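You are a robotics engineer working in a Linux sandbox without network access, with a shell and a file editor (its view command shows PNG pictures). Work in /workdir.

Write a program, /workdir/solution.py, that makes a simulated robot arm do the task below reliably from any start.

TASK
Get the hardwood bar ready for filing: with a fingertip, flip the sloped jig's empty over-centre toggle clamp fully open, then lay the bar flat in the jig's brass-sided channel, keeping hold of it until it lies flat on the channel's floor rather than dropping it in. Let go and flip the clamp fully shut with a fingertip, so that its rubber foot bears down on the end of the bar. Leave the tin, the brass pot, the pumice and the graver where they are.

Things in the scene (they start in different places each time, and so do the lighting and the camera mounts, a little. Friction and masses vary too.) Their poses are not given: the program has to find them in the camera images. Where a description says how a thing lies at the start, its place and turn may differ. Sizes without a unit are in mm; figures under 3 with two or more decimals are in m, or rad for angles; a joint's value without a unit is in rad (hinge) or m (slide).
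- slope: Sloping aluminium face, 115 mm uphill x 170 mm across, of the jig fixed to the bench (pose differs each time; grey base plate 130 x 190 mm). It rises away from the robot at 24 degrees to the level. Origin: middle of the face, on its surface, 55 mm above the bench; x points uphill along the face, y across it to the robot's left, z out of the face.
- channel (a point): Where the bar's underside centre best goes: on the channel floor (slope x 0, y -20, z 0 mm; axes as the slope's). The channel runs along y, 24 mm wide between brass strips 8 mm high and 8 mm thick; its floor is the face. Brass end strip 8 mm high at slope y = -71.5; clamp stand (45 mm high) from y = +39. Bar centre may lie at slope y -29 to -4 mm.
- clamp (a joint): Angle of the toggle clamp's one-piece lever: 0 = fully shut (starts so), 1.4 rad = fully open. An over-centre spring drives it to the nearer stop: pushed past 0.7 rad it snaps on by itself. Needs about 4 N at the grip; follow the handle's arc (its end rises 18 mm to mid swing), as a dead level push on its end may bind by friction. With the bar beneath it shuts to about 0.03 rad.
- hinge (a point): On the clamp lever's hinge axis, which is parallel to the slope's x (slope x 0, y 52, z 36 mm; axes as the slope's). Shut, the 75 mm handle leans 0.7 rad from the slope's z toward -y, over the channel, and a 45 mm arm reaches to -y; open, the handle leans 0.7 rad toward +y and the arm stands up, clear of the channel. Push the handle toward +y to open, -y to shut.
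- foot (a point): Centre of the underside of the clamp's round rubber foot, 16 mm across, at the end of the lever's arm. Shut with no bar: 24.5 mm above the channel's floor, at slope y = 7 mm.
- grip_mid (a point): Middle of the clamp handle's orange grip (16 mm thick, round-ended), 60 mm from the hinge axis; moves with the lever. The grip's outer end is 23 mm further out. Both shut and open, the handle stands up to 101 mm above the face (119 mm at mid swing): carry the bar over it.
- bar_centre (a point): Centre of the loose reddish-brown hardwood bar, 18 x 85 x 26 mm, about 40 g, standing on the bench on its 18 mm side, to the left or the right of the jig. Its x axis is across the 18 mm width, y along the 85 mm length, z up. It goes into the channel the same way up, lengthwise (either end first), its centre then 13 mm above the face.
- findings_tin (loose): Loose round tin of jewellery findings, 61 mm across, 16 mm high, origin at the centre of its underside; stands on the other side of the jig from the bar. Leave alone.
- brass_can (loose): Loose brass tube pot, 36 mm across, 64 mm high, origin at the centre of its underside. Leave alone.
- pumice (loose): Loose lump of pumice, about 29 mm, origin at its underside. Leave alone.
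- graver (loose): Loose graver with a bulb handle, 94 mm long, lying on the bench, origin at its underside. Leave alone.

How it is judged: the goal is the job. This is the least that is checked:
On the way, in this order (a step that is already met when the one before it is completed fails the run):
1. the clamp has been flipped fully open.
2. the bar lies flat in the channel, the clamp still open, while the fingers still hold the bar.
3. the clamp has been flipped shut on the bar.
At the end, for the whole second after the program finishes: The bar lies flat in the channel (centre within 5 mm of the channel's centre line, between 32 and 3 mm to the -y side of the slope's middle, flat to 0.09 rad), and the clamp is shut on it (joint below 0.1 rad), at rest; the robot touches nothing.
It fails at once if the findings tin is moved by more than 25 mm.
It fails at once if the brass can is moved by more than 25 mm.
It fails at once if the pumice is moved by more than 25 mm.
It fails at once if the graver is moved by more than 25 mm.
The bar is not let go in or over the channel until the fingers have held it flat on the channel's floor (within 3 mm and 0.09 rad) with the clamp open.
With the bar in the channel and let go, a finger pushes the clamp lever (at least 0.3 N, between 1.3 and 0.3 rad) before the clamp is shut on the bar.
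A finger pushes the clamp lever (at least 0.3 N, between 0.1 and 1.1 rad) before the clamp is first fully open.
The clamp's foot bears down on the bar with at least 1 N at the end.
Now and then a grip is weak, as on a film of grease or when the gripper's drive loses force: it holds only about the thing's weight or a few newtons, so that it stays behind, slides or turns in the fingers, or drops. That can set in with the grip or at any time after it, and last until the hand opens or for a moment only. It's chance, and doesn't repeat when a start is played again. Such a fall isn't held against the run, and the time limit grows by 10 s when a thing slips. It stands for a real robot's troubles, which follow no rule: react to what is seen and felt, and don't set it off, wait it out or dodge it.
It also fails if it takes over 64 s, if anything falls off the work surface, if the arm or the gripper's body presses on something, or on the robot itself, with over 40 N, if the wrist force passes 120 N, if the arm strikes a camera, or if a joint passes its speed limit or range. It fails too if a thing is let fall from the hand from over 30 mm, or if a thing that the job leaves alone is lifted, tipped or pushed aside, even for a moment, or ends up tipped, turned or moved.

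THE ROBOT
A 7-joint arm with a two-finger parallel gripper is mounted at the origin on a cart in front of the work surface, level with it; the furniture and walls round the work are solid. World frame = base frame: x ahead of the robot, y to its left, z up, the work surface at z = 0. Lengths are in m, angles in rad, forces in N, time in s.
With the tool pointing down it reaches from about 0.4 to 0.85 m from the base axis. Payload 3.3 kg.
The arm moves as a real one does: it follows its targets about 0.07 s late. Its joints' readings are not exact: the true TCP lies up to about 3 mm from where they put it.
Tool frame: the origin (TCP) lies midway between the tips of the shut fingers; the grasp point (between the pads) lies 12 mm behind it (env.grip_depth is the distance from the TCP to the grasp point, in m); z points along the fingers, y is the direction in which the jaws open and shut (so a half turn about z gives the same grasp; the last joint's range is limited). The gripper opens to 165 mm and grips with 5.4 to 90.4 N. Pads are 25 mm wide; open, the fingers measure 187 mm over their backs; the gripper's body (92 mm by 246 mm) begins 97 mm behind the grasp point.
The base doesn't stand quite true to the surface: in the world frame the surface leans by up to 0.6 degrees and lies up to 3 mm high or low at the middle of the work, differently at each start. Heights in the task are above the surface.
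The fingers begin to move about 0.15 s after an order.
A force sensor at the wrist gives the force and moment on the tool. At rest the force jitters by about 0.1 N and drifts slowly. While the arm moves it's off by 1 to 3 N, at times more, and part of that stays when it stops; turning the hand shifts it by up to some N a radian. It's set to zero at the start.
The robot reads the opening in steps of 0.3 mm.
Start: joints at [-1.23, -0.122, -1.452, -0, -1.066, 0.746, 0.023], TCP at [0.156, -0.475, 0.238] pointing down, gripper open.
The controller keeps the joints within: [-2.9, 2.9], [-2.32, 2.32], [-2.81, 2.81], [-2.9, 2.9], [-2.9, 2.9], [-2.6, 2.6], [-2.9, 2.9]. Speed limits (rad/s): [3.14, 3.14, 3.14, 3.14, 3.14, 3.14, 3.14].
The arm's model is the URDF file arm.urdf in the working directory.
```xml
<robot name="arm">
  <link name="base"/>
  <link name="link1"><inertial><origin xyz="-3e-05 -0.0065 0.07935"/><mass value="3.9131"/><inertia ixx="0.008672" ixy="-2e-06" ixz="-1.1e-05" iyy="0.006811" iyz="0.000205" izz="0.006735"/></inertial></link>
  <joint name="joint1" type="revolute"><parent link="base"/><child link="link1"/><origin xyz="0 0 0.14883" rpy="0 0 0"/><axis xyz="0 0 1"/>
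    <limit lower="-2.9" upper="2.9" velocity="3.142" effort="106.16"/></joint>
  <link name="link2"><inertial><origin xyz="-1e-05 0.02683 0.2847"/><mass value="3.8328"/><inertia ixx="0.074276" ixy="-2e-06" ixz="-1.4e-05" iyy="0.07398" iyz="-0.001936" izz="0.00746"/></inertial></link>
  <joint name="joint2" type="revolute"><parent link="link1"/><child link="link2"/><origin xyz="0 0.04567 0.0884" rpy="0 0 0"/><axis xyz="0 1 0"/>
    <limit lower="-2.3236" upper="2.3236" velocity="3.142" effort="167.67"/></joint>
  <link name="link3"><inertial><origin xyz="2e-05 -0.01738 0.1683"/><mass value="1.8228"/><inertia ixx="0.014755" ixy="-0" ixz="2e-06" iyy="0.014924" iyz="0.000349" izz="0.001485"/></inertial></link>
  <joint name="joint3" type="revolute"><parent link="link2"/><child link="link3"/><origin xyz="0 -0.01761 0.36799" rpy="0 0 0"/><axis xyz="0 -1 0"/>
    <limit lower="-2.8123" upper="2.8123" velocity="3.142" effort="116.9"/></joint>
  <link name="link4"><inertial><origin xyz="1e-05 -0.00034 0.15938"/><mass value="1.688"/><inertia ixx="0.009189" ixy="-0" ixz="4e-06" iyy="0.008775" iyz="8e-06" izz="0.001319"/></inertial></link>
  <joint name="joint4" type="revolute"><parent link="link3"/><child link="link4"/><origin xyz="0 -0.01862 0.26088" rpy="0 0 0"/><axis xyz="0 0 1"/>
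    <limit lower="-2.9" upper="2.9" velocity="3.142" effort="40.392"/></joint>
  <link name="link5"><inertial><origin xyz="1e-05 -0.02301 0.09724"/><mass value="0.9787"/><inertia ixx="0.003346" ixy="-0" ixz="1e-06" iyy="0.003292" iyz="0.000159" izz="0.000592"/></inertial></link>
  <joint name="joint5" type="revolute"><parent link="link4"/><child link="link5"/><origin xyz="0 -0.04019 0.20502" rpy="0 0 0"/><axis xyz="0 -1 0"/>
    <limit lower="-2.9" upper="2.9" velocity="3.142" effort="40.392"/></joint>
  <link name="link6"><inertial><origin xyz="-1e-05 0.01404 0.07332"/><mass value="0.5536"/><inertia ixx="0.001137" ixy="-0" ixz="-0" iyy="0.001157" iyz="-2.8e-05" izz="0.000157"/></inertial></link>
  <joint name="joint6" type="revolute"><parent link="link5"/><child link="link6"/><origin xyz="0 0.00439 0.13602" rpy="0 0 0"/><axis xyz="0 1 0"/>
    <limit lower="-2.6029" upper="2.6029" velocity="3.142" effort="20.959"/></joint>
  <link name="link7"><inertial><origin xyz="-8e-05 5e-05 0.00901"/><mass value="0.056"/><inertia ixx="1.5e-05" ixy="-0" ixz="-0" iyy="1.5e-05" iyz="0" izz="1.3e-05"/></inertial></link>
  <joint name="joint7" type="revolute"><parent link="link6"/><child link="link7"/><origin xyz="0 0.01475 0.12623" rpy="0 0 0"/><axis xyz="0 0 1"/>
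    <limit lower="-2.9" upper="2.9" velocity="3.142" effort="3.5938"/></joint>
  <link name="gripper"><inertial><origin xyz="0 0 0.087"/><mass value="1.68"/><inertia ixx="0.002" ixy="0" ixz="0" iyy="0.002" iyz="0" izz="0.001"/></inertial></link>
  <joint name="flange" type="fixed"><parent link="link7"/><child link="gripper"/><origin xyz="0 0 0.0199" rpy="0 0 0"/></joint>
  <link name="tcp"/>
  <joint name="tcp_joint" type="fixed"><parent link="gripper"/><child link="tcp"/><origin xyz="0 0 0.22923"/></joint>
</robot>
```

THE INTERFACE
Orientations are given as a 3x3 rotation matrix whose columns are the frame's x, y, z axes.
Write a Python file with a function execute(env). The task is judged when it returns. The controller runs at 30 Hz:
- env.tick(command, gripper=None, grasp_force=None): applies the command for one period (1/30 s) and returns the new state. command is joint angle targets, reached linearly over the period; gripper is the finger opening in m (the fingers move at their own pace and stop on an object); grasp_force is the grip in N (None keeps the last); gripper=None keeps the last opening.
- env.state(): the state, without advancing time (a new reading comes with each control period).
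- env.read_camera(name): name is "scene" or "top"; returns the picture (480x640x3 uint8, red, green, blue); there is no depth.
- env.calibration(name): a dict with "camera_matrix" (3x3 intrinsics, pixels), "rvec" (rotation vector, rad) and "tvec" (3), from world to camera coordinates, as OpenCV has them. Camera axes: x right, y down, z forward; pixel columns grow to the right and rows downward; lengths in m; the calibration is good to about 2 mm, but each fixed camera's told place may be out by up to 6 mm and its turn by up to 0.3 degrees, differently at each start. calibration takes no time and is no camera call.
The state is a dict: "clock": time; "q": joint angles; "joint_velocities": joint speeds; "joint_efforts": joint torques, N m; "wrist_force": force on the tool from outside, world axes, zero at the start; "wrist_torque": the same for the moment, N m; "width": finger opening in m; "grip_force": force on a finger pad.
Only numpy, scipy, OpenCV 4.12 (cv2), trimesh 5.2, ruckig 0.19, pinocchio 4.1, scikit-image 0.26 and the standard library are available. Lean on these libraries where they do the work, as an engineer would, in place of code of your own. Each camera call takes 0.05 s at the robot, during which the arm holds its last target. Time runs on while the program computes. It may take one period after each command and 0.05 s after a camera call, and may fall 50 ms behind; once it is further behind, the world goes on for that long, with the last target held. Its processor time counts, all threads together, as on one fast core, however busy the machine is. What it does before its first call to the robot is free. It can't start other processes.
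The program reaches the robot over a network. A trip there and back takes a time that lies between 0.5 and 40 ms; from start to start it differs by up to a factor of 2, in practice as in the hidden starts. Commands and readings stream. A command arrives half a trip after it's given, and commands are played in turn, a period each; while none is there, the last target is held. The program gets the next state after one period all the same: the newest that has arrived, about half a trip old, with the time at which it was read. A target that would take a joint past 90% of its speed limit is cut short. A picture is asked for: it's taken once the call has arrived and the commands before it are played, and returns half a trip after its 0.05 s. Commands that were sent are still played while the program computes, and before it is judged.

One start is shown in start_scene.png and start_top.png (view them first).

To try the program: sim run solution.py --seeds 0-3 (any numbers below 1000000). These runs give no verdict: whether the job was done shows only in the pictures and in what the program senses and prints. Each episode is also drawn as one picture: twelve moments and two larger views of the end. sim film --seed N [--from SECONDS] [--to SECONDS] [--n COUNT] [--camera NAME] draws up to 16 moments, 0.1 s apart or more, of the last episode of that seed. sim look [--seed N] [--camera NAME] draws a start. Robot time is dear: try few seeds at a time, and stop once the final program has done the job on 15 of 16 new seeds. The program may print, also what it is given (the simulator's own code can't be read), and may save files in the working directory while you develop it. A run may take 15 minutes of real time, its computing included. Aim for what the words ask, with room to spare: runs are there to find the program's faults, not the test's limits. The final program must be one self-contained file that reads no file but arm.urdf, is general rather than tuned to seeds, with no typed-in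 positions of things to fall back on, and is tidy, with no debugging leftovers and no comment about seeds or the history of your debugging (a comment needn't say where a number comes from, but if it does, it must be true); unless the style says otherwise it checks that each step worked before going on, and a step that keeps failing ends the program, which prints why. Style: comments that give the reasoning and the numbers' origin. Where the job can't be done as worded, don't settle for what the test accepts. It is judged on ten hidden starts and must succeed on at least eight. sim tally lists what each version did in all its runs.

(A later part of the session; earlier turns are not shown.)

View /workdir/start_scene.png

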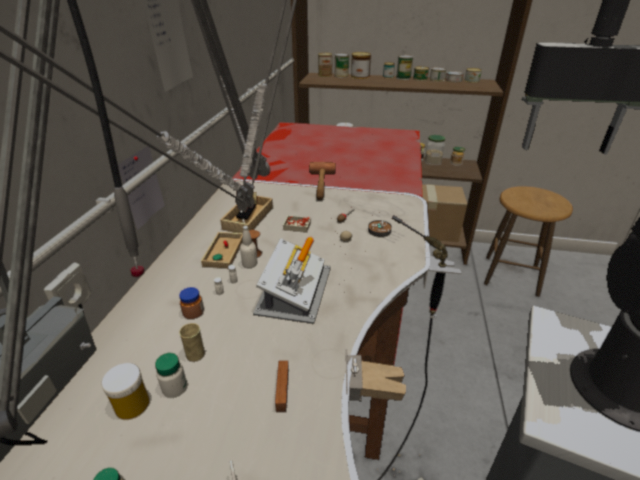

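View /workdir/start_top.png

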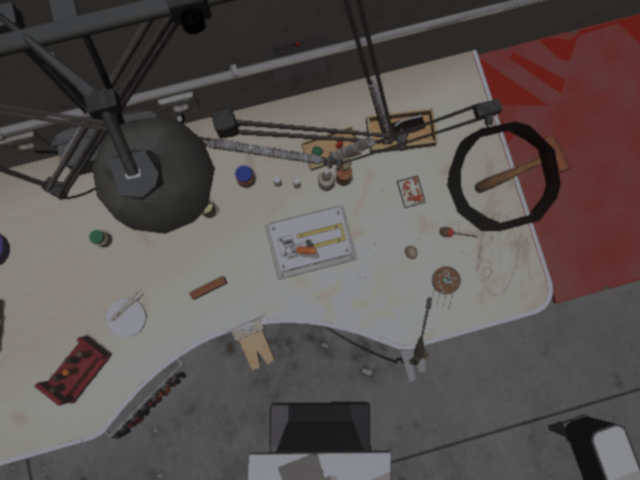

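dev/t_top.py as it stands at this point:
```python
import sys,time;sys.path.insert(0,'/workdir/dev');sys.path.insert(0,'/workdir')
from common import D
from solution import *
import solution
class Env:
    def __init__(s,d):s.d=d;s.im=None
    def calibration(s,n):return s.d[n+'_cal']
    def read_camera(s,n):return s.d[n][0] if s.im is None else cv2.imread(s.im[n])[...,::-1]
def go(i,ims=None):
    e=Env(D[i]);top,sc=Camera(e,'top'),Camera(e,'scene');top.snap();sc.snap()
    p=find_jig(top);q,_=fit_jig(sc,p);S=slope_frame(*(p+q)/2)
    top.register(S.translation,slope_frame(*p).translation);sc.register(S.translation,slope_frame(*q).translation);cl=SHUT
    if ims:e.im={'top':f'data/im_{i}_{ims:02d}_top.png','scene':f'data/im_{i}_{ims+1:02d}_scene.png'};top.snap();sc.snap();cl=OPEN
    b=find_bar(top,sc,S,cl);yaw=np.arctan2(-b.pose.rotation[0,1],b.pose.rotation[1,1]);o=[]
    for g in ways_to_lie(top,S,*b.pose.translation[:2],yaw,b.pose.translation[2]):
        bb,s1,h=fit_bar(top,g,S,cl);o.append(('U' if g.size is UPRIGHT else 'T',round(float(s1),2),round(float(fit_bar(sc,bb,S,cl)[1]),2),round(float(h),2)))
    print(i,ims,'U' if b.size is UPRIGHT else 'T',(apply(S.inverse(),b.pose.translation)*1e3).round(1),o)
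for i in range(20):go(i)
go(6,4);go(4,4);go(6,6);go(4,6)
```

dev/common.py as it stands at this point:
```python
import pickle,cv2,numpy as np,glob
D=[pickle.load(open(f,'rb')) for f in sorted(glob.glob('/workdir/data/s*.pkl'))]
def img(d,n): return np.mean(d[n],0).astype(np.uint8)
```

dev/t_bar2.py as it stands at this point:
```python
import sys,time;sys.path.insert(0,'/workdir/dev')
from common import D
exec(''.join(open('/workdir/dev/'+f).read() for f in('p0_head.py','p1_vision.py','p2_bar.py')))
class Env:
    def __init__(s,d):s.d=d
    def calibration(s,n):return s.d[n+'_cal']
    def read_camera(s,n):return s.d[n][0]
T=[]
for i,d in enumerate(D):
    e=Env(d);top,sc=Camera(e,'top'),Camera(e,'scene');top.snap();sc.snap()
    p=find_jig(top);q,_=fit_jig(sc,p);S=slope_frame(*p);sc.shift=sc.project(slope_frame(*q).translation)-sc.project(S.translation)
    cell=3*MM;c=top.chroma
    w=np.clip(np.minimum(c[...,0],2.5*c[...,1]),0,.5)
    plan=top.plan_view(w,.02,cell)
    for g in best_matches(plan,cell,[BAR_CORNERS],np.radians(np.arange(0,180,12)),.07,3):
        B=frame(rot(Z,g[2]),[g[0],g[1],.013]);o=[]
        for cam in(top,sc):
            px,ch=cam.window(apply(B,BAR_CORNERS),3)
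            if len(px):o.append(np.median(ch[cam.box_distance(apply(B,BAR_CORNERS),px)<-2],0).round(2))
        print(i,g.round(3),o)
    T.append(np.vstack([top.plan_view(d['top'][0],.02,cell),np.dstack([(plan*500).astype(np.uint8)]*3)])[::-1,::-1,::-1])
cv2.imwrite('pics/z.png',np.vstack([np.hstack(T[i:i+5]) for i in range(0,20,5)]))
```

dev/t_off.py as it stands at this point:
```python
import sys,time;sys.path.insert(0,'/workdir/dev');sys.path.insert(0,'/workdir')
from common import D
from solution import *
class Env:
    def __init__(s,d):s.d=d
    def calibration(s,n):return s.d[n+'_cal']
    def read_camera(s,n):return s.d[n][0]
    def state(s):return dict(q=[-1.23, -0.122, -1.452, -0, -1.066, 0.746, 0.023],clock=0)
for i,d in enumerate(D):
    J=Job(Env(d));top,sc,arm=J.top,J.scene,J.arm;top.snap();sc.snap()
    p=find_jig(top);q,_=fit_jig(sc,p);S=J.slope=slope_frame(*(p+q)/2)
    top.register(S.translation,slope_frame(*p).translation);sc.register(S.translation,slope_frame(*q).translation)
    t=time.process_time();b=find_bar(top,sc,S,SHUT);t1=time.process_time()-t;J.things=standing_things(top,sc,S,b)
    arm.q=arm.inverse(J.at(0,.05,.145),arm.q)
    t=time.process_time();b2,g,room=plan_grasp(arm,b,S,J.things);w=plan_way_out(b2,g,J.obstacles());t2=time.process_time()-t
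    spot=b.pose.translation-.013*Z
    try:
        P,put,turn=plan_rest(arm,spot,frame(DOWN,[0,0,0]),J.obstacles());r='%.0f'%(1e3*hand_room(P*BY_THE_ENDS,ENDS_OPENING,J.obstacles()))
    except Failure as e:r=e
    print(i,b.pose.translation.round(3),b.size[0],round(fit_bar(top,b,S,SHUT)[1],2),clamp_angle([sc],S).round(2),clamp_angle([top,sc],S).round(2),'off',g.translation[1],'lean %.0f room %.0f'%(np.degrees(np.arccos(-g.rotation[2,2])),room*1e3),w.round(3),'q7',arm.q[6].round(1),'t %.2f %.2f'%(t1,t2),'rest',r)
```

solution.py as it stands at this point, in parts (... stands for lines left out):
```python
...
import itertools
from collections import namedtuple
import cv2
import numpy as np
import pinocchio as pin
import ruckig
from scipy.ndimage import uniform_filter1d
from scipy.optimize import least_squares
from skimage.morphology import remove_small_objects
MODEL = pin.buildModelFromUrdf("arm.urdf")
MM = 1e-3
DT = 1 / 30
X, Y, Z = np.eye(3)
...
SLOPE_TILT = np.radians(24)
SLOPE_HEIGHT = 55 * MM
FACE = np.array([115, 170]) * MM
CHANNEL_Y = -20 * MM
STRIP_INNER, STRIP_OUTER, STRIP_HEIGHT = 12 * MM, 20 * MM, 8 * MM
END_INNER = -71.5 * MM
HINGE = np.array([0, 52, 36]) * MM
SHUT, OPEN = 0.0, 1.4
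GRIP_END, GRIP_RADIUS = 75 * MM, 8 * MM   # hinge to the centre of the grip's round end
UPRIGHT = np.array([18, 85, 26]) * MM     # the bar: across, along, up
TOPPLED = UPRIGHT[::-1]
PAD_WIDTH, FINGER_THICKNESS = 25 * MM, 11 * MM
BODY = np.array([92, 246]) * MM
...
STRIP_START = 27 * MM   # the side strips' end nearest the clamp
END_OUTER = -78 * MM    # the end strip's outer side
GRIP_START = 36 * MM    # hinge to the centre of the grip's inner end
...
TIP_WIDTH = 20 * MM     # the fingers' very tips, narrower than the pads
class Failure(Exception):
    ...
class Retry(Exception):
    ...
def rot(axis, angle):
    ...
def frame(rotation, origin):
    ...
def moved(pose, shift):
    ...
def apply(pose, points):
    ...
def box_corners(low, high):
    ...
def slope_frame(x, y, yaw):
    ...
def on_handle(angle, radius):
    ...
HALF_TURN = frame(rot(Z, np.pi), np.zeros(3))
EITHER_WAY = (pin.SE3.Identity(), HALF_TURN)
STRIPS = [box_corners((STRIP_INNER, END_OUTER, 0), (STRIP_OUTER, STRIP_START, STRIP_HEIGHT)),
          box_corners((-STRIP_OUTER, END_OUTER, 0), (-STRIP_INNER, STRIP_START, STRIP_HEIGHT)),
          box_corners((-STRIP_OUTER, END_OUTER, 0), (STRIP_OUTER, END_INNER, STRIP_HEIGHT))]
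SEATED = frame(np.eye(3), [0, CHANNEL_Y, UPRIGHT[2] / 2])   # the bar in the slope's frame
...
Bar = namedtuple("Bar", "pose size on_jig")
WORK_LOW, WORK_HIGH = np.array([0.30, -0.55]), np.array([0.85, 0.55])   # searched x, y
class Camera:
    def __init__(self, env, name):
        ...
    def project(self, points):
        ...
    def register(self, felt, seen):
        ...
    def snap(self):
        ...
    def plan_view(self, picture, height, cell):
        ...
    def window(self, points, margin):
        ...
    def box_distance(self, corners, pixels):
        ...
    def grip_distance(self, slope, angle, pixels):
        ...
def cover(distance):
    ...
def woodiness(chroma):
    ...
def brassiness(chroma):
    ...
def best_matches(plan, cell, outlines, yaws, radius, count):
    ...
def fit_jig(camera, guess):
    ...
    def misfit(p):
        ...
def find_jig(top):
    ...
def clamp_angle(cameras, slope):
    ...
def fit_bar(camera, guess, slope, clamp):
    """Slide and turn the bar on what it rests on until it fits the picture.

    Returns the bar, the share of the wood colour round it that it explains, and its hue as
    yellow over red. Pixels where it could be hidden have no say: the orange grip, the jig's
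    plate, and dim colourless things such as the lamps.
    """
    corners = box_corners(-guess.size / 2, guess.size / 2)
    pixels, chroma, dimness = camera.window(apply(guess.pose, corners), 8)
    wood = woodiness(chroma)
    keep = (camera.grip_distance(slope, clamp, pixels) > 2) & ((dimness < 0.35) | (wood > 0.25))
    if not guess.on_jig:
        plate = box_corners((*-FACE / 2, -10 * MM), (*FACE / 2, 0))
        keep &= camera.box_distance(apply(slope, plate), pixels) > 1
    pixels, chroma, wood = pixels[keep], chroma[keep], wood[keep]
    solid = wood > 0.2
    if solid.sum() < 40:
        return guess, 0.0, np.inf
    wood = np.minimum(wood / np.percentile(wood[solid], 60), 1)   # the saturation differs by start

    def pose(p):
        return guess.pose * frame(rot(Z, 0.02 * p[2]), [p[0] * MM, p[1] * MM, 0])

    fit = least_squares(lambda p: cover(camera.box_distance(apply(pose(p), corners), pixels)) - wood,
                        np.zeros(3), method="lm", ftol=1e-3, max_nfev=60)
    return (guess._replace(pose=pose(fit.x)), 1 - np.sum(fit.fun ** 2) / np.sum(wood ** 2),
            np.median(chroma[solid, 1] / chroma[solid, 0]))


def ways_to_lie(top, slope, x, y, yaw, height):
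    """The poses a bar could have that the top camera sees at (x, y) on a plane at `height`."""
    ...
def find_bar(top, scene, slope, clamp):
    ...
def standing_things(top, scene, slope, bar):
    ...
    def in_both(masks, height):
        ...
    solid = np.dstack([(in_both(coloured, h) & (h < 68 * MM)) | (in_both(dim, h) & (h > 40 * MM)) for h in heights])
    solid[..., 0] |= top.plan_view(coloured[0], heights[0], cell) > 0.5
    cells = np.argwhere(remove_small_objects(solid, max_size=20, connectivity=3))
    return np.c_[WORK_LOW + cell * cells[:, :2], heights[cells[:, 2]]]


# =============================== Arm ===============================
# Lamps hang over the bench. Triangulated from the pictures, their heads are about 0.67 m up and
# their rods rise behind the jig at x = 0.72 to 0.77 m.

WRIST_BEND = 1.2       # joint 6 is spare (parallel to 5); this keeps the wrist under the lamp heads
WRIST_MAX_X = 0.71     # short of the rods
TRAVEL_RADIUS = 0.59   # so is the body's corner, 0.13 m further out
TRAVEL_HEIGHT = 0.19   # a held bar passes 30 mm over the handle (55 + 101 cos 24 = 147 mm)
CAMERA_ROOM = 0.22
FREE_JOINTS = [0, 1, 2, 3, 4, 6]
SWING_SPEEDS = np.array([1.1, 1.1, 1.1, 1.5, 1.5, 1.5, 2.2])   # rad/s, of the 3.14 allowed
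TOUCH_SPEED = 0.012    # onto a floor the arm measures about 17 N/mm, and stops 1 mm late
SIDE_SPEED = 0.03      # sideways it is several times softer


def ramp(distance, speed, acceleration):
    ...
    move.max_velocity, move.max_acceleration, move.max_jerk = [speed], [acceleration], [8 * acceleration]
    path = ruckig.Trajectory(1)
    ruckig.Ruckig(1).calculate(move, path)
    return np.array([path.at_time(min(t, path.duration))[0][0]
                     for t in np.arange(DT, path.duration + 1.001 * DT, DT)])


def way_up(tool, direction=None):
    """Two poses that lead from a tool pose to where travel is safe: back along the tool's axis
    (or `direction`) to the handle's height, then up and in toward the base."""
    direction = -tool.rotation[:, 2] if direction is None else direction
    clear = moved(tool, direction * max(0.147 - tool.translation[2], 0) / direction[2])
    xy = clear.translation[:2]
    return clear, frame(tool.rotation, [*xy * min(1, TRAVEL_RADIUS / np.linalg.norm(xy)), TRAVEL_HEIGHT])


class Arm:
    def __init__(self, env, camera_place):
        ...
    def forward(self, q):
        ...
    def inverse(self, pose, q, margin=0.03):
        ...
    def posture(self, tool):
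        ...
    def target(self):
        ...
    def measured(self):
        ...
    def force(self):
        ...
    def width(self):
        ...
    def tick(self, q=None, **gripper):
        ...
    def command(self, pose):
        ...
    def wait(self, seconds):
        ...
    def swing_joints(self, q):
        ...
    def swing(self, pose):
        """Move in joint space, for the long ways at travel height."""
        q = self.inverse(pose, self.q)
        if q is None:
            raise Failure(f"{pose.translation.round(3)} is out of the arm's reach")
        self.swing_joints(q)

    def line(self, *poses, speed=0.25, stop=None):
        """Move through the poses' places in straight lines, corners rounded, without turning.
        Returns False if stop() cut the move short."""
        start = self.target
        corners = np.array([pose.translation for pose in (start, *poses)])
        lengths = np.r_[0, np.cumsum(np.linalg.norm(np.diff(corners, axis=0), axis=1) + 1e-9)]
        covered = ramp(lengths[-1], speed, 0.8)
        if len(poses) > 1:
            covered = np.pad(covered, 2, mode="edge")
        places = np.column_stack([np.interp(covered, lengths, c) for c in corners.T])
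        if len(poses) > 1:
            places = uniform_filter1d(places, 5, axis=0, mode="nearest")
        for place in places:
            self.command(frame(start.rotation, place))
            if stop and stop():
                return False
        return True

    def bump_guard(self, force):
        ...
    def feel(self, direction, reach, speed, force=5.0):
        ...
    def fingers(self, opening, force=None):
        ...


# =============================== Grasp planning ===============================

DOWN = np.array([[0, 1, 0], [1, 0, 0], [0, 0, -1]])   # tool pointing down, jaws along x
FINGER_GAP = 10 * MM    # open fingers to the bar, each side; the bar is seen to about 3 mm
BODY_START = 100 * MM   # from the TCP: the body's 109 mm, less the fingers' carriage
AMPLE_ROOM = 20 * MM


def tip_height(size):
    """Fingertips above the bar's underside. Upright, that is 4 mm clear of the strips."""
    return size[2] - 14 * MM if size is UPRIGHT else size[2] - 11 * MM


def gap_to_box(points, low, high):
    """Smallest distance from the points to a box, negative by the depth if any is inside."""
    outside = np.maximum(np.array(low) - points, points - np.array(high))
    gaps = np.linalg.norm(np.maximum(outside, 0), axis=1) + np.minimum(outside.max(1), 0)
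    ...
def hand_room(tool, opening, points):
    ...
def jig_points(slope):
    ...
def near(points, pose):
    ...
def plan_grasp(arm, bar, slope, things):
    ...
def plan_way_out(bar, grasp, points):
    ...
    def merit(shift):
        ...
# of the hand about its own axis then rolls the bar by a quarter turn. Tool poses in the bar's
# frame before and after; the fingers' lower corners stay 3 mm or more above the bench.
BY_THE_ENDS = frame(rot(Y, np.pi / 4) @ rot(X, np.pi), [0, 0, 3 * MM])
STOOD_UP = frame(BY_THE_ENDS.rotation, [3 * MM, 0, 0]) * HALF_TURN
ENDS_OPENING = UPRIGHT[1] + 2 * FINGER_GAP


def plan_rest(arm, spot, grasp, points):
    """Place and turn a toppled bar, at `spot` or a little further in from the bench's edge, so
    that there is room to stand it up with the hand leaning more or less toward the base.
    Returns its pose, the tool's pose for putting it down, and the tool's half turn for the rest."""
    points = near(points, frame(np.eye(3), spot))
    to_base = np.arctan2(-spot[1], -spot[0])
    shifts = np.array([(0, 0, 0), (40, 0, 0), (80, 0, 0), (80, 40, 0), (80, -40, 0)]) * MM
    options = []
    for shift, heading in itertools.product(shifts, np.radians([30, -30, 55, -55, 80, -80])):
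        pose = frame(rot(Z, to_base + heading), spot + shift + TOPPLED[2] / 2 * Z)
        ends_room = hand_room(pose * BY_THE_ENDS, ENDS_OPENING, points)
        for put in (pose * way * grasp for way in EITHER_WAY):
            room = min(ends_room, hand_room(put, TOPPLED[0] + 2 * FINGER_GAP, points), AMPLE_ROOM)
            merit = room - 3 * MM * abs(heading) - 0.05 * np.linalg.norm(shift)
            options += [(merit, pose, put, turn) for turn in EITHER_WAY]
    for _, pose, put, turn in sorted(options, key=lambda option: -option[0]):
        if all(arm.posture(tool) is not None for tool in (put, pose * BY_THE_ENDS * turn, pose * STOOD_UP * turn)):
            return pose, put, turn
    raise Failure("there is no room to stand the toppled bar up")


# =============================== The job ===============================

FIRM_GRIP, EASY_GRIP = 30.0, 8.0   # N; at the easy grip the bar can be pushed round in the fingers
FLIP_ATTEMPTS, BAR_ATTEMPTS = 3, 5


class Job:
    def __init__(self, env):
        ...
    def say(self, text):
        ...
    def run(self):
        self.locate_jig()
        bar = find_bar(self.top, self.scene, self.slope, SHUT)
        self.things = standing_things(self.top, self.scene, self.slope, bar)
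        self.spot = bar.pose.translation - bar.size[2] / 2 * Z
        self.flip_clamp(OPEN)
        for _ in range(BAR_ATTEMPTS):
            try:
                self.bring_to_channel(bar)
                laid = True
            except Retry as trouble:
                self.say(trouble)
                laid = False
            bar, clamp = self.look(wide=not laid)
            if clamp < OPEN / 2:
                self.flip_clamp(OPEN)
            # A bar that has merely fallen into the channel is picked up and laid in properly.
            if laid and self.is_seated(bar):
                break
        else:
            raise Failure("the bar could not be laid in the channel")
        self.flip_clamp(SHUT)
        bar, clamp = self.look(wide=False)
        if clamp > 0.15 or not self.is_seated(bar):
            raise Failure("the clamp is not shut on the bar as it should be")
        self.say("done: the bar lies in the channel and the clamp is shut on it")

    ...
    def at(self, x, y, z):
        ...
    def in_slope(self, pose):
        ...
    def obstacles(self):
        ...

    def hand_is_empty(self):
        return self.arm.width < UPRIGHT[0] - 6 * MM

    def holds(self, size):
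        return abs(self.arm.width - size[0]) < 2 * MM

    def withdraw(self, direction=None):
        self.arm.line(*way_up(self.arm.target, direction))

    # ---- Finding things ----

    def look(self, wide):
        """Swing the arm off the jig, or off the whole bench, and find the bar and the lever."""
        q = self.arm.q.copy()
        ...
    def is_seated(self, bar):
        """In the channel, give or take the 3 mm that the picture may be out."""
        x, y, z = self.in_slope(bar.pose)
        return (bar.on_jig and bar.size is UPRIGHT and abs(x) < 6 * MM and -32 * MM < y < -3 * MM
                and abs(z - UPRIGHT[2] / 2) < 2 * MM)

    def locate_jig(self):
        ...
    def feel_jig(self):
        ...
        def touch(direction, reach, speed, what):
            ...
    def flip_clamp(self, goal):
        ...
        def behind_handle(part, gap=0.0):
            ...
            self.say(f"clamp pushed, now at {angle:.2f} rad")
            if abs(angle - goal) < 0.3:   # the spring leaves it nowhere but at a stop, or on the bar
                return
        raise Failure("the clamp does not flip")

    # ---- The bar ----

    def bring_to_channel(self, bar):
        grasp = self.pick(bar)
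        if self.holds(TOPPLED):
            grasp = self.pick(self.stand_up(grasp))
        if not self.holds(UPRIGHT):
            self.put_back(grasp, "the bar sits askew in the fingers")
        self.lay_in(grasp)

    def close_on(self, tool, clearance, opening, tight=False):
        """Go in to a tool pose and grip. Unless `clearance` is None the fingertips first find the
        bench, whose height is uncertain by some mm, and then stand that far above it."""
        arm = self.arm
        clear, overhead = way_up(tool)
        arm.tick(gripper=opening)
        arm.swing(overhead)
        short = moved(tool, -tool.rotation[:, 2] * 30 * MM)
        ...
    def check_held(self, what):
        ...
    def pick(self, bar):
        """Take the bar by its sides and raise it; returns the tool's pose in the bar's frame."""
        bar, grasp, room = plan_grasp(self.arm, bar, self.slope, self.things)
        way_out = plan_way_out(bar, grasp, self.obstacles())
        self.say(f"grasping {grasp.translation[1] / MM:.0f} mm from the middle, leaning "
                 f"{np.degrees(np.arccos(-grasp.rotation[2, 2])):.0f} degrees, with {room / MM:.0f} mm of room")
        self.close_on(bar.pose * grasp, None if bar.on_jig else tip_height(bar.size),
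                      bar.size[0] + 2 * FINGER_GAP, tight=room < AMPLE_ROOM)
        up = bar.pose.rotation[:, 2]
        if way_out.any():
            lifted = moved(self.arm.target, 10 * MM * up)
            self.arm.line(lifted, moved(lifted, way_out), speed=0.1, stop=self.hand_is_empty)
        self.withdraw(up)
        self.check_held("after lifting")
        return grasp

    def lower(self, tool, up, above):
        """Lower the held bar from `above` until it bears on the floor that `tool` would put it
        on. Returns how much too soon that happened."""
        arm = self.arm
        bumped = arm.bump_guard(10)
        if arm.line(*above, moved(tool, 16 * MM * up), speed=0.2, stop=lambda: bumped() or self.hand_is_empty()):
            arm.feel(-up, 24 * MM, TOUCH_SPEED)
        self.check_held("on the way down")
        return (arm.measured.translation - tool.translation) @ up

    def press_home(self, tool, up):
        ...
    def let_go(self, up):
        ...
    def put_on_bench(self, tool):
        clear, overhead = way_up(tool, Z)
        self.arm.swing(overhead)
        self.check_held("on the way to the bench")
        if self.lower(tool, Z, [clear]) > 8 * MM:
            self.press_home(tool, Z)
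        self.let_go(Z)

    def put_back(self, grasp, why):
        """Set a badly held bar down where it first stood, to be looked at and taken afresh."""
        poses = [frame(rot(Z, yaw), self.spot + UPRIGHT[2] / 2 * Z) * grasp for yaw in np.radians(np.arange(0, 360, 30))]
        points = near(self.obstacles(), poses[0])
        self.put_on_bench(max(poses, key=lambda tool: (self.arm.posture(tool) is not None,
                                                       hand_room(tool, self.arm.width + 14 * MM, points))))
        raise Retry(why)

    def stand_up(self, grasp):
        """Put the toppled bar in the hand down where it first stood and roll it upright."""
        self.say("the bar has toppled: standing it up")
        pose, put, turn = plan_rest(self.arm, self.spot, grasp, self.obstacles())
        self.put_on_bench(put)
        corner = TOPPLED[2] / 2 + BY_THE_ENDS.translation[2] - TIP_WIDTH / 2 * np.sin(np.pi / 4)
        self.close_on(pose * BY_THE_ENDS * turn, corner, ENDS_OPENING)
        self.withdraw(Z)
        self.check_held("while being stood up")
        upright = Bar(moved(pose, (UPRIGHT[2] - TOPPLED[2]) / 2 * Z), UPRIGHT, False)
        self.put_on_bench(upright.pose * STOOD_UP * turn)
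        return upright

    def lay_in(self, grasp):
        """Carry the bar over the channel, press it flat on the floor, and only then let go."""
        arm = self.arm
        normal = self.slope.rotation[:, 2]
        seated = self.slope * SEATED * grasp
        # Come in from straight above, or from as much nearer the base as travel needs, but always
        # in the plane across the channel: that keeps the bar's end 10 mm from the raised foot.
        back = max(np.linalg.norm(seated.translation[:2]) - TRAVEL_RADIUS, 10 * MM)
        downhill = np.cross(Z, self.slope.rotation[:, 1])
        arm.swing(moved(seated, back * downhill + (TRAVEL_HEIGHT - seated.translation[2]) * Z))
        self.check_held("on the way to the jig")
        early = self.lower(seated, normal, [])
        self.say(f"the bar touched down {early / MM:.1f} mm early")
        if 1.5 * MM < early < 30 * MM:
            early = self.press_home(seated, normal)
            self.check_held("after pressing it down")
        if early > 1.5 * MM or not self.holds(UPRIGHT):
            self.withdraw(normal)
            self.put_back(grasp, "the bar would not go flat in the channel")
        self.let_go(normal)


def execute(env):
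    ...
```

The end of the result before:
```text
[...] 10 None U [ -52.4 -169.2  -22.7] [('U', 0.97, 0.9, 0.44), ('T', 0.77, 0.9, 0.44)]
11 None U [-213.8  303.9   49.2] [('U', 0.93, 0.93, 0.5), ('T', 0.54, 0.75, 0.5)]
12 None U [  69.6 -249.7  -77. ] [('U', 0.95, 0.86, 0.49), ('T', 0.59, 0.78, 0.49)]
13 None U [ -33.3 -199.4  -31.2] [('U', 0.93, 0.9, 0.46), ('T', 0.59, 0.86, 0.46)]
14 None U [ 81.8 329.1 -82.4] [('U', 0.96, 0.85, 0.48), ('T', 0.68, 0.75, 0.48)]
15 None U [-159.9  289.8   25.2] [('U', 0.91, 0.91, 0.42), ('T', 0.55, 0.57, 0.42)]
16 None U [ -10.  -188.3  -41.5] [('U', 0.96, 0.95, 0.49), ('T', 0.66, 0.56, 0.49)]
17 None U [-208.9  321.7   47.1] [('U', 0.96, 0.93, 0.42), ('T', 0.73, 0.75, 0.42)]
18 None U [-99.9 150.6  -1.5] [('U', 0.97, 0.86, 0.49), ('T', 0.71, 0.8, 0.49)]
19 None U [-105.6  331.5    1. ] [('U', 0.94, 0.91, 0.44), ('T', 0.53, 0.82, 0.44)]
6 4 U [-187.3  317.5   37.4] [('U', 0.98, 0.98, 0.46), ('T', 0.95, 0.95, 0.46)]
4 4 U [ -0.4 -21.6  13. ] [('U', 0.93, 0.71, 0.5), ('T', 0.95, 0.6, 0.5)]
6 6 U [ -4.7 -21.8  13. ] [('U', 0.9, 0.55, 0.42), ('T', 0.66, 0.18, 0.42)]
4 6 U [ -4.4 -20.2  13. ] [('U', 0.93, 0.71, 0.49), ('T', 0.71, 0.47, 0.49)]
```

```bash
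cd /workdir; python - <<'E'
s=open('solution.py').read()
s=s.replace("""    fit = least_squares(lambda p: cover(camera.box_distance(apply(pose(p), corners), pixels)) - wood,
                        np.zeros(3), method="lm", ftol=1e-3, max_nfev=60)
""","""    def misfit(p):   # dark wood on a bright ground shows about half a pixel inside its outline
        return cover(camera.box_distance(apply(pose(p), corners), pixels) + 0.5) - wood

    fit = least_squares(misfit, np.zeros(3), method="lm", ftol=1e-3, max_nfev=60)
""")
s=s.replace("""    if not guess.on_jig:
        plate""","""    if guess.on_jig:
        keep &= brassiness(chroma) < 0.08
    else:
        plate""").replace("""the orange grip, the jig's
    plate, and dim""","""the orange grip, the jig's
    strips or plate, and dim""")
open('solution.py','w').write(s)
E
python dev/t_top.py
```

```text
0 None U [ -14.  -337.1  -39.7] [('U', 0.98, 0.98, 0.5), ('T', 0.81, 0.98, 0.5)]
1 None U [ -63.3 -234.4  -17.8] [('U', 0.99, 0.96, 0.47), ('T', 0.66, 0.89, 0.47)]
2 None U [ -75.4 -251.4  -12.4] [('U', 0.99, 0.96, 0.49), ('T', 0.93, 0.89, 0.49)]
3 None U [ -19.7 -171.1  -37.2] [('U', 0.99, 0.96, 0.49), ('T', 0.71, 0.95, 0.49)]
4 None U [ -63.2 -279.3  -17.8] [('U', 0.98, 0.96, 0.49), ('T', 0.68, 0.86, 0.49)]
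5 None U [-104.7  198.1    0.7] [('U', 0.99, 0.97, 0.47), ('T', 0.67, 0.96, 0.47)]
6 None U [-113.   291.3    4.3] [('U', 0.98, 0.97, 0.44), ('T', 0.73, 0.93, 0.44)]
7 None U [  85.1 -478.2  -83.9] [('U', 0.99, 0.83, 0.49), ('T', 0.73, 0.75, 0.49)]
8 None U [-150.6  211.7   21.1] [('U', 0.99, 0.94, 0.47), ('T', 0.86, 0.9, 0.47)]
9 None U [ 65.5 154.4 -75.2] [('U', 0.99, 0.99, 0.5), ('T', 0.93, 0.7, 0.5)]
10 None U [ -53.7 -169.9  -22. ] [('U', 0.99, 0.97, 0.44), ('T', 0.9, 0.95, 0.44)]
11 None U [-213.5  302.4   49.1] [('U', 0.99, 0.98, 0.5), ('T', 0.7, 0.83, 0.5)]
12 None U [  69.4 -250.1  -76.9] [('U', 0.99, 0.97, 0.49), ('T', 0.75, 0.9, 0.49)]
13 None U [ -33.1 -197.8  -31.2] [('U', 0.99, 0.96, 0.46), ('T', 0.74, 0.93, 0.46)]
14 None U [ 81.5 329.3 -82.3] [('U', 0.99, 0.92, 0.48), ('T', 0.82, 0.83, 0.48)]
15 None U [-159.9  289.9   25.2] [('U', 0.98, 0.97, 0.42), ('T', 0.71, 0.66, 0.42)]
16 None U [ -10.1 -186.8  -41.5] [('U', 0.99, 0.99, 0.49), ('T', 0.8, 0.72, 0.49)]
17 None U [-208.7  322.1   47. ] [('U', 0.99, 0.98, 0.42), ('T', 0.86, 0.82, 0.42)]
18 None U [-100.3  150.9   -1.3] [('U', 0.99, 0.93, 0.49), ('T', 0.85, 0.89, 0.49)]
19 None U [-105.6  331.5    1. ] [('U', 0.99, 0.96, 0.44), ('T', 0.7, 0.88, 0.44)]
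6 4 T [-188.8  317.9   33.7] [('U', 0.95, 0.99, 0.46), ('T', 0.99, 0.99, 0.46)]
4 4 T [  0.8 -20.4  17. ] [('U', 0.89, 0.75, 0.5), ('T', 0.98, 0.75, 0.5)]
6 6 U [ -4.6 -22.9  13. ] [('U', 0.97, 0.81, 0.42), ('T', 0.79, 0.72, 0.42)]
4 6 U [ -4.6 -21.5  13. ] [('U', 0.98, 0.81, 0.49), ('T', 0.84, 0.79, 0.49)]
```

```bash
cd /workdir; cat > dev/t_ov.py <<'E'
exec(open('dev/t_top.py').read().split('def go')[0])
rows=[]
for i in (4,6):
    e=Env(D[i]);top,sc=Camera(e,'top'),Camera(e,'scene');top.snap();sc.snap()
    p=find_jig(top);q,_=fit_jig(sc,p);S=slope_frame(*(p+q)/2)
    top.register(S.translation,slope_frame(*p).translation);sc.register(S.translation,slope_frame(*q).translation);r=[]
    for c,f in((top,f'data/im_{i}_06_top.png'),(sc,f'data/im_{i}_07_scene.png')):
        im=cv2.imread(f);u,v=c.project(apply(S,[0,-.02,.01])).astype(int);k=12
        z=cv2.resize(im[v-22:v+22,u-32:u+32],None,fx=k,fy=k,interpolation=cv2.INTER_CUBIC)
        for B,col in [(s,(255,0,0)) for s in STRIPS[:2]]+[(box_corners((-.012,-.0645,0),(.006,.0205,.026)),(0,255,0))]:
            P=((c.project(apply(S,B))-[u-32,v-22]+.5)*k).astype(int)
            for a in range(8):
                for b in(1,2,4):
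                    if not a&b:cv2.line(z,tuple(P[a].tolist()),tuple(P[a|b].tolist()),col,1)
        r.append(z)
    rows.append(np.hstack(r))
cv2.imwrite('pics/z.png',np.vstack(rows))
E
python dev/t_ov.py
```

View /workdir/pics/z.png

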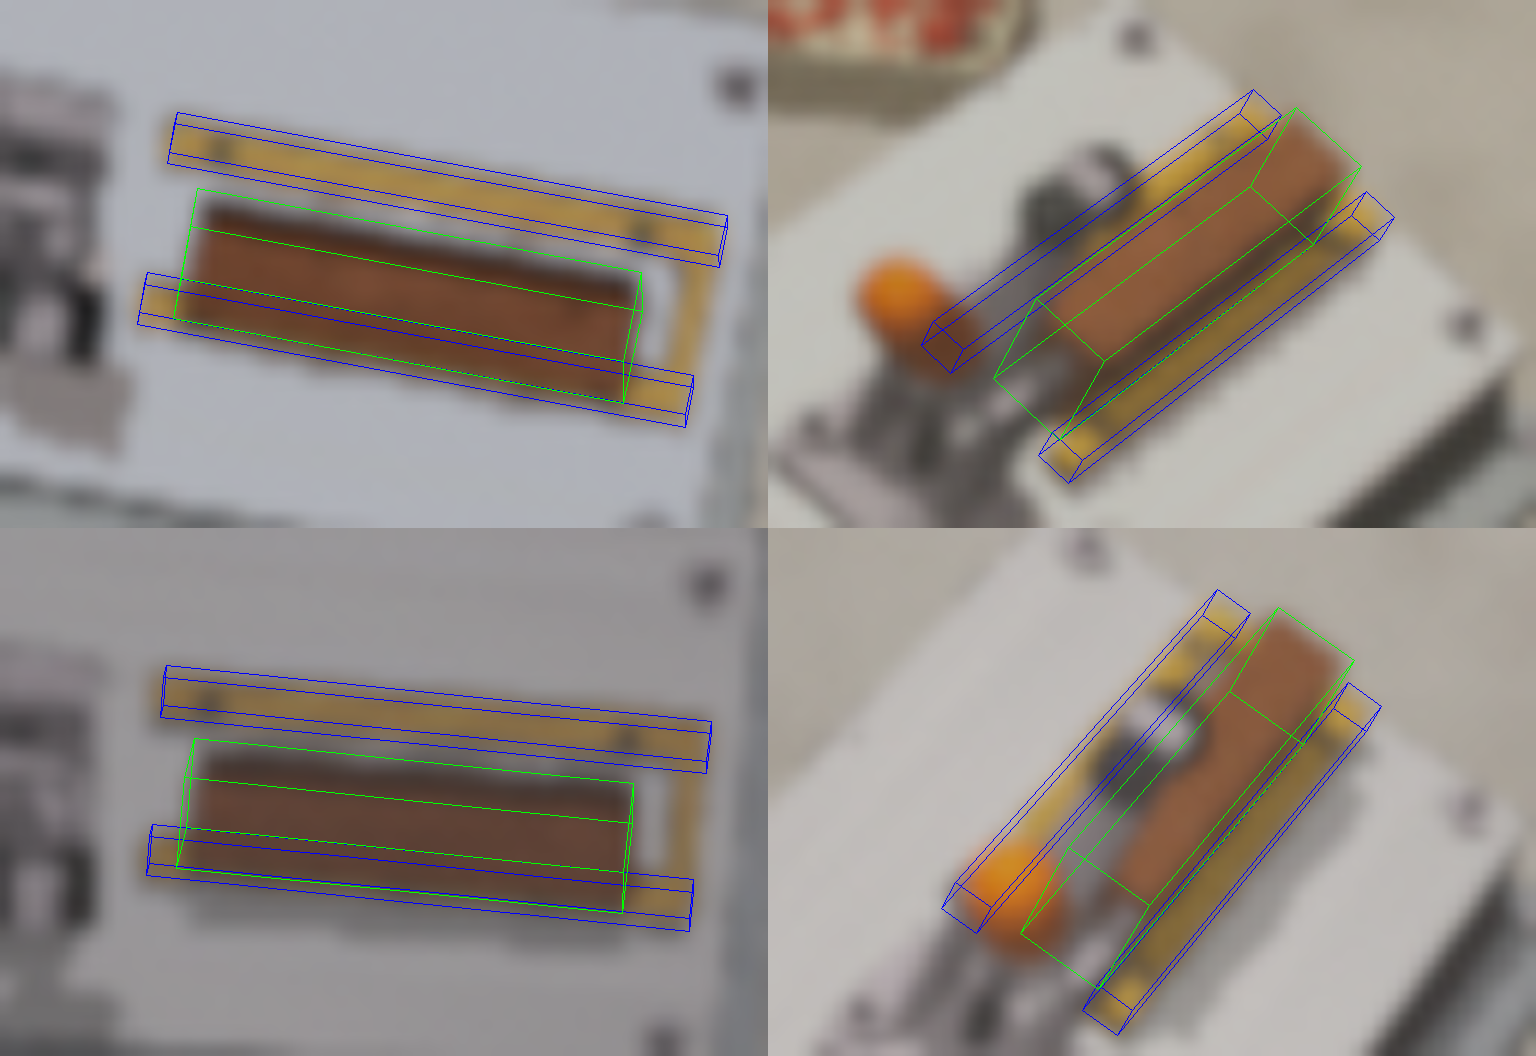

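```bash
cd /workdir; python - <<'E'
import sys;sys.path.insert(0,'dev')
from common import *
from scipy.optimize import least_squares
from scipy.spatial.transform import Rotation as Ro
d=D[5]
g=lambda d:img(d,'scene').astype(np.float32)
F=dict(blue=(205,293,9,[.78,.173,.05]),green=(187,359,12,None),yel=(143,372,20,None),pin=(395,375,22,None),torch=(447,250,14,None),mallet=(330,168,14,None),tray=(230,256,9,None),stool=(541,203,36,None),tip=(159,268,7,None),piece=(144,192,10,None),cans=(365,68,22,None))
obs={}
for n,(x,y,r,z) in F.items():
    T=cv2.resize(g(d)[y-r:y+r,x-r:x+r],None,fx=3,fy=3);o=[]
    for e in D:
        y0,x0=max(y-r-35,0),max(x-r-35,0)
        m=cv2.matchTemplate(cv2.resize(g(e)[y0:y+r+35,x0:x+r+35],None,fx=3,fy=3),T,cv2.TM_CCOEFF_NORMED);_,v,_,l=cv2.minMaxLoc(m)
        o.append((x0+l[0]/3+r,y0+l[1]/3+r))
    obs[n]=np.array(o,float)
N=list(F)
def res(p):
    P=p[:3*len(N)].reshape(-1,3);C=p[3*len(N):].reshape(-1,6);r=[]
    for i,e in enumerate(D):
        c=e['scene_cal'];R=cv2.Rodrigues(c['rvec'])[0];o=-R.T@c['tvec']+C[i,:3];R=Ro.from_rotvec(C[i,3:]).as_matrix()@R
        q=(P-o)@R.T@c['camera_matrix'].T;r+=list((q[:,:2]/q[:,2:]-np.array([obs[n][i] for n in N])).ravel()/.3)
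        r+=list(C[i,:3]/.003)+list(C[i,3:]/.003)
    r+=[(P[N.index(n),2]-z)/.005 for n,z in(('pin',0),('torch',.04),('mallet',.02),('tray',.01))]
    return np.array(r)
s=least_squares(res,np.r_[np.tile([.6,0,.1],len(N)),np.zeros(6*len(D))],loss='soft_l1',max_nfev=150)
for n,P in zip(N,s.x[:3*len(N)].reshape(-1,3)):print(n,P.round(3))
E
```

```text
blue [0.772 0.182 0.058]
green [0.676 0.341 0.079]
yel [0.705 0.4   0.097]
pin [ 0.378  0.15  -0.021]
torch [ 0.364 -0.2    0.04 ]
mallet [ 0.832 -0.557  0.022]
tray [0.845 0.008 0.013]
stool [ 0.071 -1.587 -0.45 ]
tip [0.688 0.335 0.254]
piece [0.736 0.289 0.342]
cans [ 1.213 -1.915  0.081]
```

```bash
cd /workdir; python - <<'E'
s=open('solution.py').read()
def R(a,b,n=1):
    global s
    assert s.count(a)>=1,a
    s=s.replace(a,b)
R("""# Lamps hang over the bench. Triangulated from the pictures, their heads are about 0.67 m up and
# their rods rise behind the jig at x = 0.72 to 0.77 m.
""","""# The bench's fixed furniture bounds the room above it. Triangulated from the pictures, the lamps'
# heads are about 0.67 m up and their rods rise behind the jig at x = 0.72 to 0.77 m.
""")
R("""CAMERA_ROOM = 0.22
""","""LOW_CARRY = 0.135      # enough if it need not cross the handle: the torch's neck is 0.09 m up
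CAMERA_ROOM = 0.22
""")
R("""def way_up(tool, direction=None):""","""def way_up(tool, direction=None, height=TRAVEL_HEIGHT):""")
R("max(0.147 - tool.translation[2], 0)","max(min(0.147, height) - tool.translation[2], 0)")
R("np.linalg.norm(xy)), TRAVEL_HEIGHT])","np.linalg.norm(xy)), height])")
R("def line(self, *poses, speed=0.25,","def line(self, *poses, speed=0.32,")
R("covered = ramp(lengths[-1], speed, 0.8)","covered = ramp(lengths[-1], speed, 1.2)")
R("""AMPLE_ROOM = 20 * MM
""","""AMPLE_ROOM = 20 * MM
# Keep-out round the pendant drill that hangs over the back left of the bench, as far up as the
# hand's body rises before it draws in. A lamp hides it from the top camera, so it cannot be
# found at run time; this is triangulated from the scene camera's pictures, to about 20 mm.
OVERHANG = np.vstack([box_corners((0.705, 0.29, z), (0.735, 0.32, z + 0.02)) for z in (0.22, 0.26, 0.30, 0.34)])
""")
R("self.things = standing_things(self.top, self.scene, self.slope, bar)","self.things = np.vstack([standing_things(self.top, self.scene, self.slope, bar), OVERHANG])")
a=s.index("def plan_rest");b=s.index("# =============================== The job")
s=s[:a]+'''Roll = namedtuple("Roll", "room take put upright")


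def ways_to_roll(pose, points):
    """Ways to stand up a toppled bar with the hand on its +x side, which must face the base
    more or less. Where joint 7 runs out, the bar may also be swung round a little."""
    if pose.rotation[:2, 0] @ pose.translation[:2] > 0:
        return
    take = pose * BY_THE_ENDS
    take_room = hand_room(take, ENDS_OPENING, points)
    for swing in np.radians([0, 30, -30]):
        upright = pose * frame(rot(Z, swing), (UPRIGHT[2] - TOPPLED[2]) / 2 * Z)
        put = upright * STOOD_UP
        room = min(take_room, hand_room(put, ENDS_OPENING, points), AMPLE_ROOM) - 2 * MM * abs(swing)
        for turn in EITHER_WAY:
            yield Roll(room, take * turn, put * turn, Bar(upright, UPRIGHT, False))


def can_reach(arm, *tools):
    return all(arm.posture(tool) is not None for tool in tools)


def plan_roll(arm, bar, points):
    """The roomiest way to stand the bar up where it lies; None if it is too cramped there."""
    rolls = [roll for way in EITHER_WAY for roll in ways_to_roll(bar.pose * way, near(points, bar.pose))]
    return next((roll for roll in sorted(rolls, key=lambda roll: -roll.room)
                 if roll.room > 8 * MM and can_reach(arm, roll.take, roll.put)), None)


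def plan_rest(arm, spot, grasp, points):
    """Where to put a toppled bar down, at `spot` or a little further in from the bench's edge,
    so that it can be stood up. Returns the tool's pose for putting it down, and the roll."""
    points = near(points, frame(np.eye(3), spot))
    to_base = np.arctan2(-spot[1], -spot[0])
    shifts = np.array([(0, 0, 0), (40, 0, 0), (80, 0, 0), (80, 40, 0), (80, -40, 0)]) * MM
    options = []
    for shift, heading in itertools.product(shifts, np.radians([30, -30, 55, -55, 80, -80])):
        pose = frame(rot(Z, to_base + heading), spot + shift + TOPPLED[2] / 2 * Z)
        rolls = list(ways_to_roll(pose, points))
        for put in (pose * way * grasp for way in EITHER_WAY):
            room = hand_room(put, TOPPLED[0] + 2 * FINGER_GAP, points)
            bother = 3 * MM * abs(heading) + 0.05 * np.linalg.norm(shift)
            options += [(min(room, roll.room) - bother, put, roll) for roll in rolls]
    for _, put, roll in sorted(options, key=lambda option: -option[0]):
        if can_reach(arm, put, roll.take, roll.put):
            return put, roll
    raise Failure("there is no room to stand the toppled bar up")


'''+s[b:]
R('''    def withdraw(self, direction=None):
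        self.arm.line(*way_up(self.arm.target, direction))
''','''    def withdraw(self, direction=None, height=TRAVEL_HEIGHT):
        self.arm.line(*way_up(self.arm.target, direction, height))
''')
R('''    def bring_to_channel(self, bar):
        grasp = self.pick(bar)
        if self.holds(TOPPLED):
            grasp = self.pick(self.stand_up(grasp))
''','''    def bring_to_channel(self, bar):
        if bar.size is TOPPLED and not bar.on_jig:
            roll = plan_roll(self.arm, bar, self.obstacles())
            if roll:
                bar = self.stand_up(roll)
        grasp = self.pick(bar)
        if self.holds(TOPPLED):   # it lay too awkwardly to be stood up there
            put, roll = plan_rest(self.arm, self.spot, grasp, self.obstacles())
            self.put_on_bench(put)
            grasp = self.pick(self.stand_up(roll))
''')
a=s.index("    def stand_up");b=s.index("    def lay_in")
s=s[:a]+'''    def stand_up(self, roll):
        self.say("the bar has toppled: standing it up")
        corner = TOPPLED[2] / 2 + BY_THE_ENDS.translation[2] - TIP_WIDTH / 2 * np.sin(np.pi / 4)
        self.close_on(roll.take, corner, ENDS_OPENING, tight=roll.room < 12 * MM)
        self.put_on_bench(roll.put)
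        return roll.upright

'''+s[b:]
R('''        clear, overhead = way_up(tool, Z)
        self.arm.swing(overhead)
''','''        clear, overhead = way_up(tool, Z)
        self.withdraw(Z)
        self.arm.swing(overhead)
''')
R("""        self.withdraw(up)
        self.check_held("after lifting")""","""        # No higher than need be: the further a bar falls, the further it bounces.
        self.withdraw(up, LOW_CARRY if self.in_slope(bar.pose)[1] < -FACE[1] / 2 else TRAVEL_HEIGHT)
        self.check_held("after lifting")""")
R("back * downhill + (TRAVEL_HEIGHT - seated.translation[2]) * Z))","back * downhill + (arm.target.translation - seated.translation)[2] * Z))")
R("""        back = max(np.linalg.norm(seated.translation[:2]) - TRAVEL_RADIUS, 10 * MM)
""","""        back = np.clip(np.linalg.norm(seated.translation[:2]) - TRAVEL_RADIUS, 10 * MM, 45 * MM)
""")
R("moved(tool, 16 * MM * up), speed=0.2,","moved(tool, 12 * MM * up), speed=0.2,")
R("arm.feel(-up, 24 * MM","arm.feel(-up, 20 * MM")
R('''        """In the channel, give or take the 3 mm that the picture may be out."""''','''        """Upright on the channel's floor, with an end where the foot comes down. The picture is
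        good to some 3 mm, and the strips leave an upright bar no pose that is only nearly right."""''')
R("abs(x) < 6 * MM and -32 * MM < y < -3 * MM","abs(x) < 8 * MM and -33 * MM < y < 0")
R("""            self.withdraw(normal)
            self.put_back""","""            self.withdraw(normal)
            self.put_back""")
open('solution.py','w').write(s)
t=open('dev/t_off.py').read().replace("P,put,turn=plan_rest","put,roll=plan_rest").replace("hand_room(P*BY_THE_ENDS,ENDS_OPENING,J.obstacles()))","roll.room);rr=plan_roll(arm,Bar(moved(b.pose,-.004*Z),TOPPLED,False),J.obstacles());r+=' direct '+(rr and '%.0f'%(rr.room*1e3) or '-')+' t %.2f'%(time.process_time()-t-t2)").replace("J.things=standing_things(top,sc,S,b)","J.things=np.vstack([standing_things(top,sc,S,b),OVERHANG])").replace("b.size[0],","").replace("g.translation[1],","g.translation[1].round(3),")
open('dev/t_off.py','w').write(t)
E
OMP_NUM_THREADS=1 python dev/t_off.py
mk(){ (cat solution.py dev/inject.py; echo "DELAY=$2;KEY=$1") > dev/inj$1.py; sim run dev/inj$1.py --seeds $1; }; mk 6 0.45; mk 0 1.7
```

```text
0 [ 0.539 -0.403  0.013] 0.98 0.0 0.0 off 0.0 lean 0 room 41 [0. 0. 0.] q7 1.9 t 0.12 0.07 rest 20 direct - t 0.23
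1 [ 0.595 -0.284  0.013] 0.99 0.0 0.0 off 0.0 lean 0 room 35 [0. 0. 0.] q7 1.3 t 0.12 0.05 rest 20 direct - t 0.14
2 [ 0.481 -0.228  0.013] 0.99 0.0 0.0 off -0.026 lean 24 room 22 [0.02  0.016 0.   ] q7 2.1 t 0.15 0.06 rest 19 direct - t 0.04
3 [ 0.615 -0.253  0.013] 0.99 0.0 0.0 off 0.0 lean 0 room 34 [0. 0. 0.] q7 1.4 t 0.12 0.03 rest 3 direct - t 0.07
4 [ 0.515 -0.331  0.013] 0.98 0.04 0.0 off 0.0 lean 0 room 47 [0. 0. 0.] q7 1.9 t 0.11 0.05 rest 20 direct 20 t 0.13
5 [0.537 0.172 0.013] 0.99 0.0 0.0 off -0.013 lean 12 room 29 [0. 0. 0.] q7 1.8 t 0.11 0.03 rest 20 direct - t 0.09
6 [0.52  0.286 0.013] 0.98 0.0 0.0 off 0.0 lean 0 room 57 [0. 0. 0.] q7 1.8 t 0.12 0.03 rest 20 direct - t 0.07
7 [ 0.579 -0.395  0.013] 0.99 0.0 0.0 off 0.0 lean 0 room 37 [0. 0. 0.] q7 2.3 t 0.11 0.09 rest 11 direct - t 0.27
8 [0.486 0.203 0.013] 0.99 0.0 0.0 off 0.0 lean 0 room 39 [0. 0. 0.] q7 1.5 t 0.12 0.04 rest 9 direct - t 0.11
9 [0.609 0.255 0.013] 0.99 0.0 0.0 off 0.0 lean 12 room 7 [0.001 0.025 0.   ] q7 1.8 t 0.11 0.16 rest 16 direct - t 0.10
10 [ 0.502 -0.222  0.013] 0.99 0.0 0.0 off -0.013 lean 24 room 21 [0.011 0.023 0.   ] q7 1.9 t 0.13 0.05 rest 19 direct - t 0.04
11 [0.477 0.273 0.013] 0.99 0.0 0.0 off 0.0 lean 12 room 21 [0. 0. 0.] q7 1.9 t 0.12 0.03 rest 20 direct - t 0.08
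12 [ 0.623 -0.249  0.013] 0.99 0.0 0.0 off 0.0 lean 0 room 37 [0. 0. 0.] q7 2.1 t 0.10 0.03 rest 17 direct - t 0.07
13 [ 0.598 -0.259  0.013] 0.99 0.0 0.0 off -0.013 lean 12 room 19 [0. 0. 0.] q7 1.8 t 0.12 0.03 rest 9 direct - t 0.06
14 [0.591 0.41  0.013] 0.99 0.0 0.0 off 0.0 lean 0 room 22 [0. 0. 0.] q7 1.7 t 0.13 0.02 rest 20 direct - t 0.04
15 [0.463 0.326 0.013] 0.98 0.0 0.0 off 0.0 lean 0 room 43 [0. 0. 0.] q7 2.1 t 0.13 0.03 rest 20 direct - t 0.08
16 [ 0.629 -0.224  0.013] 0.99 0.0 0.0 off 0.0 lean 0 room 26 [0. 0. 0.] q7 1.8 t 0.12 0.03 rest -3 direct - t 0.08
17 [0.434 0.334 0.013] 0.99 0.0 0.0 off 0.0 lean 0 room 50 [0. 0. 0.] q7 1.8 t 0.12 0.03 rest 20 direct - t 0.06
18 [0.57  0.279 0.013] 0.99 0.0 0.0 off -0.026 lean 0 room -8 [-0.006  0.075  0.   ] q7 2.3 t 0.12 0.16 rest 20 direct - t 0.10
19 [0.589 0.402 0.013] 0.99 0.0 0.0 off 0.0 lean 12 room 37 [0. 0. 0.] q7 2.2 t 0.12 0.02 rest 20 direct - t 0.05
seed 6: stopped at 64.00 s: out of time (64.0 s, 0.41 s of it while the program computed)
  peaks (forces smoothed over 0.04 s; joint_speed as a share of its limit): {'wrist_N': 19.78, 'joint_speed': 0.73}
  printed:
      9.7 s  jig felt [-1.3  1.1  5. ] mm from where it was seen
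     13.2 s  clamp pushed, now at 1.40 rad
     13.2 s  grasping 0 mm from the middle, leaning 0 degrees, with 62 mm of room
    dropped at 18.95
     19.6 s  the bar is not in the hand after lifting
     21.7 s  clamp at 1.40 rad; bar toppled at slope [-104.4  265.2   -3.9] mm
     21.7 s  grasping 0 mm from the middle, leaning 0 degrees, with 35 mm of room
     35.0 s  the bar has toppled: standing it up
     47.4 s  grasping 0 mm from the middle, leaning 0 degrees, with 52 mm of room
     56.5 s  the bar touched down -0.8 mm early
     59.2 s  clamp at 1.40 rad; bar upright at slope [ -4.7 -23.3  13. ] mm
seed 6 drawn, picture: /workdir/pics/film_33_6.png
1 run
seed 0: ran (44.8 s, 0.53 s of it while the program computed)
  peaks (forces smoothed over 0.04 s; joint_speed as a share of its limit): {'wrist_N': 16.94, 'joint_speed': 0.55}
  printed:
     10.0 s  jig felt [2.5 0.9 3.4] mm from where it was seen
     13.5 s  clamp pushed, now at 1.40 rad
     13.5 s  grasping 0 mm from the middle, leaning 0 degrees, with 41 mm of room
    dropped at 20.6833
     21.8 s  the bar is not in the hand on the way to the jig
     23.4 s  clamp at 1.40 rad; bar upright at slope [-132.   -32.2   12.8] mm
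     23.4 s  grasping 0 mm from the middle, leaning 0 degrees, with 18 mm of room
     34.4 s  the bar touched down -0.7 mm early
     37.1 s  clamp at 1.40 rad; bar upright at slope [ -4.3 -21.3  13. ] mm
     41.9 s  clamp pushed, now at 0.00 rad
     43.3 s  clamp at 0.04 rad; bar upright at slope [ -4.6 -20.3  13. ] mm
     43.3 s  done: the bar lies in the channel and the clamp is shut on it
seed 0 drawn, picture: /workdir/pics/film_34_0.png
1 run
```

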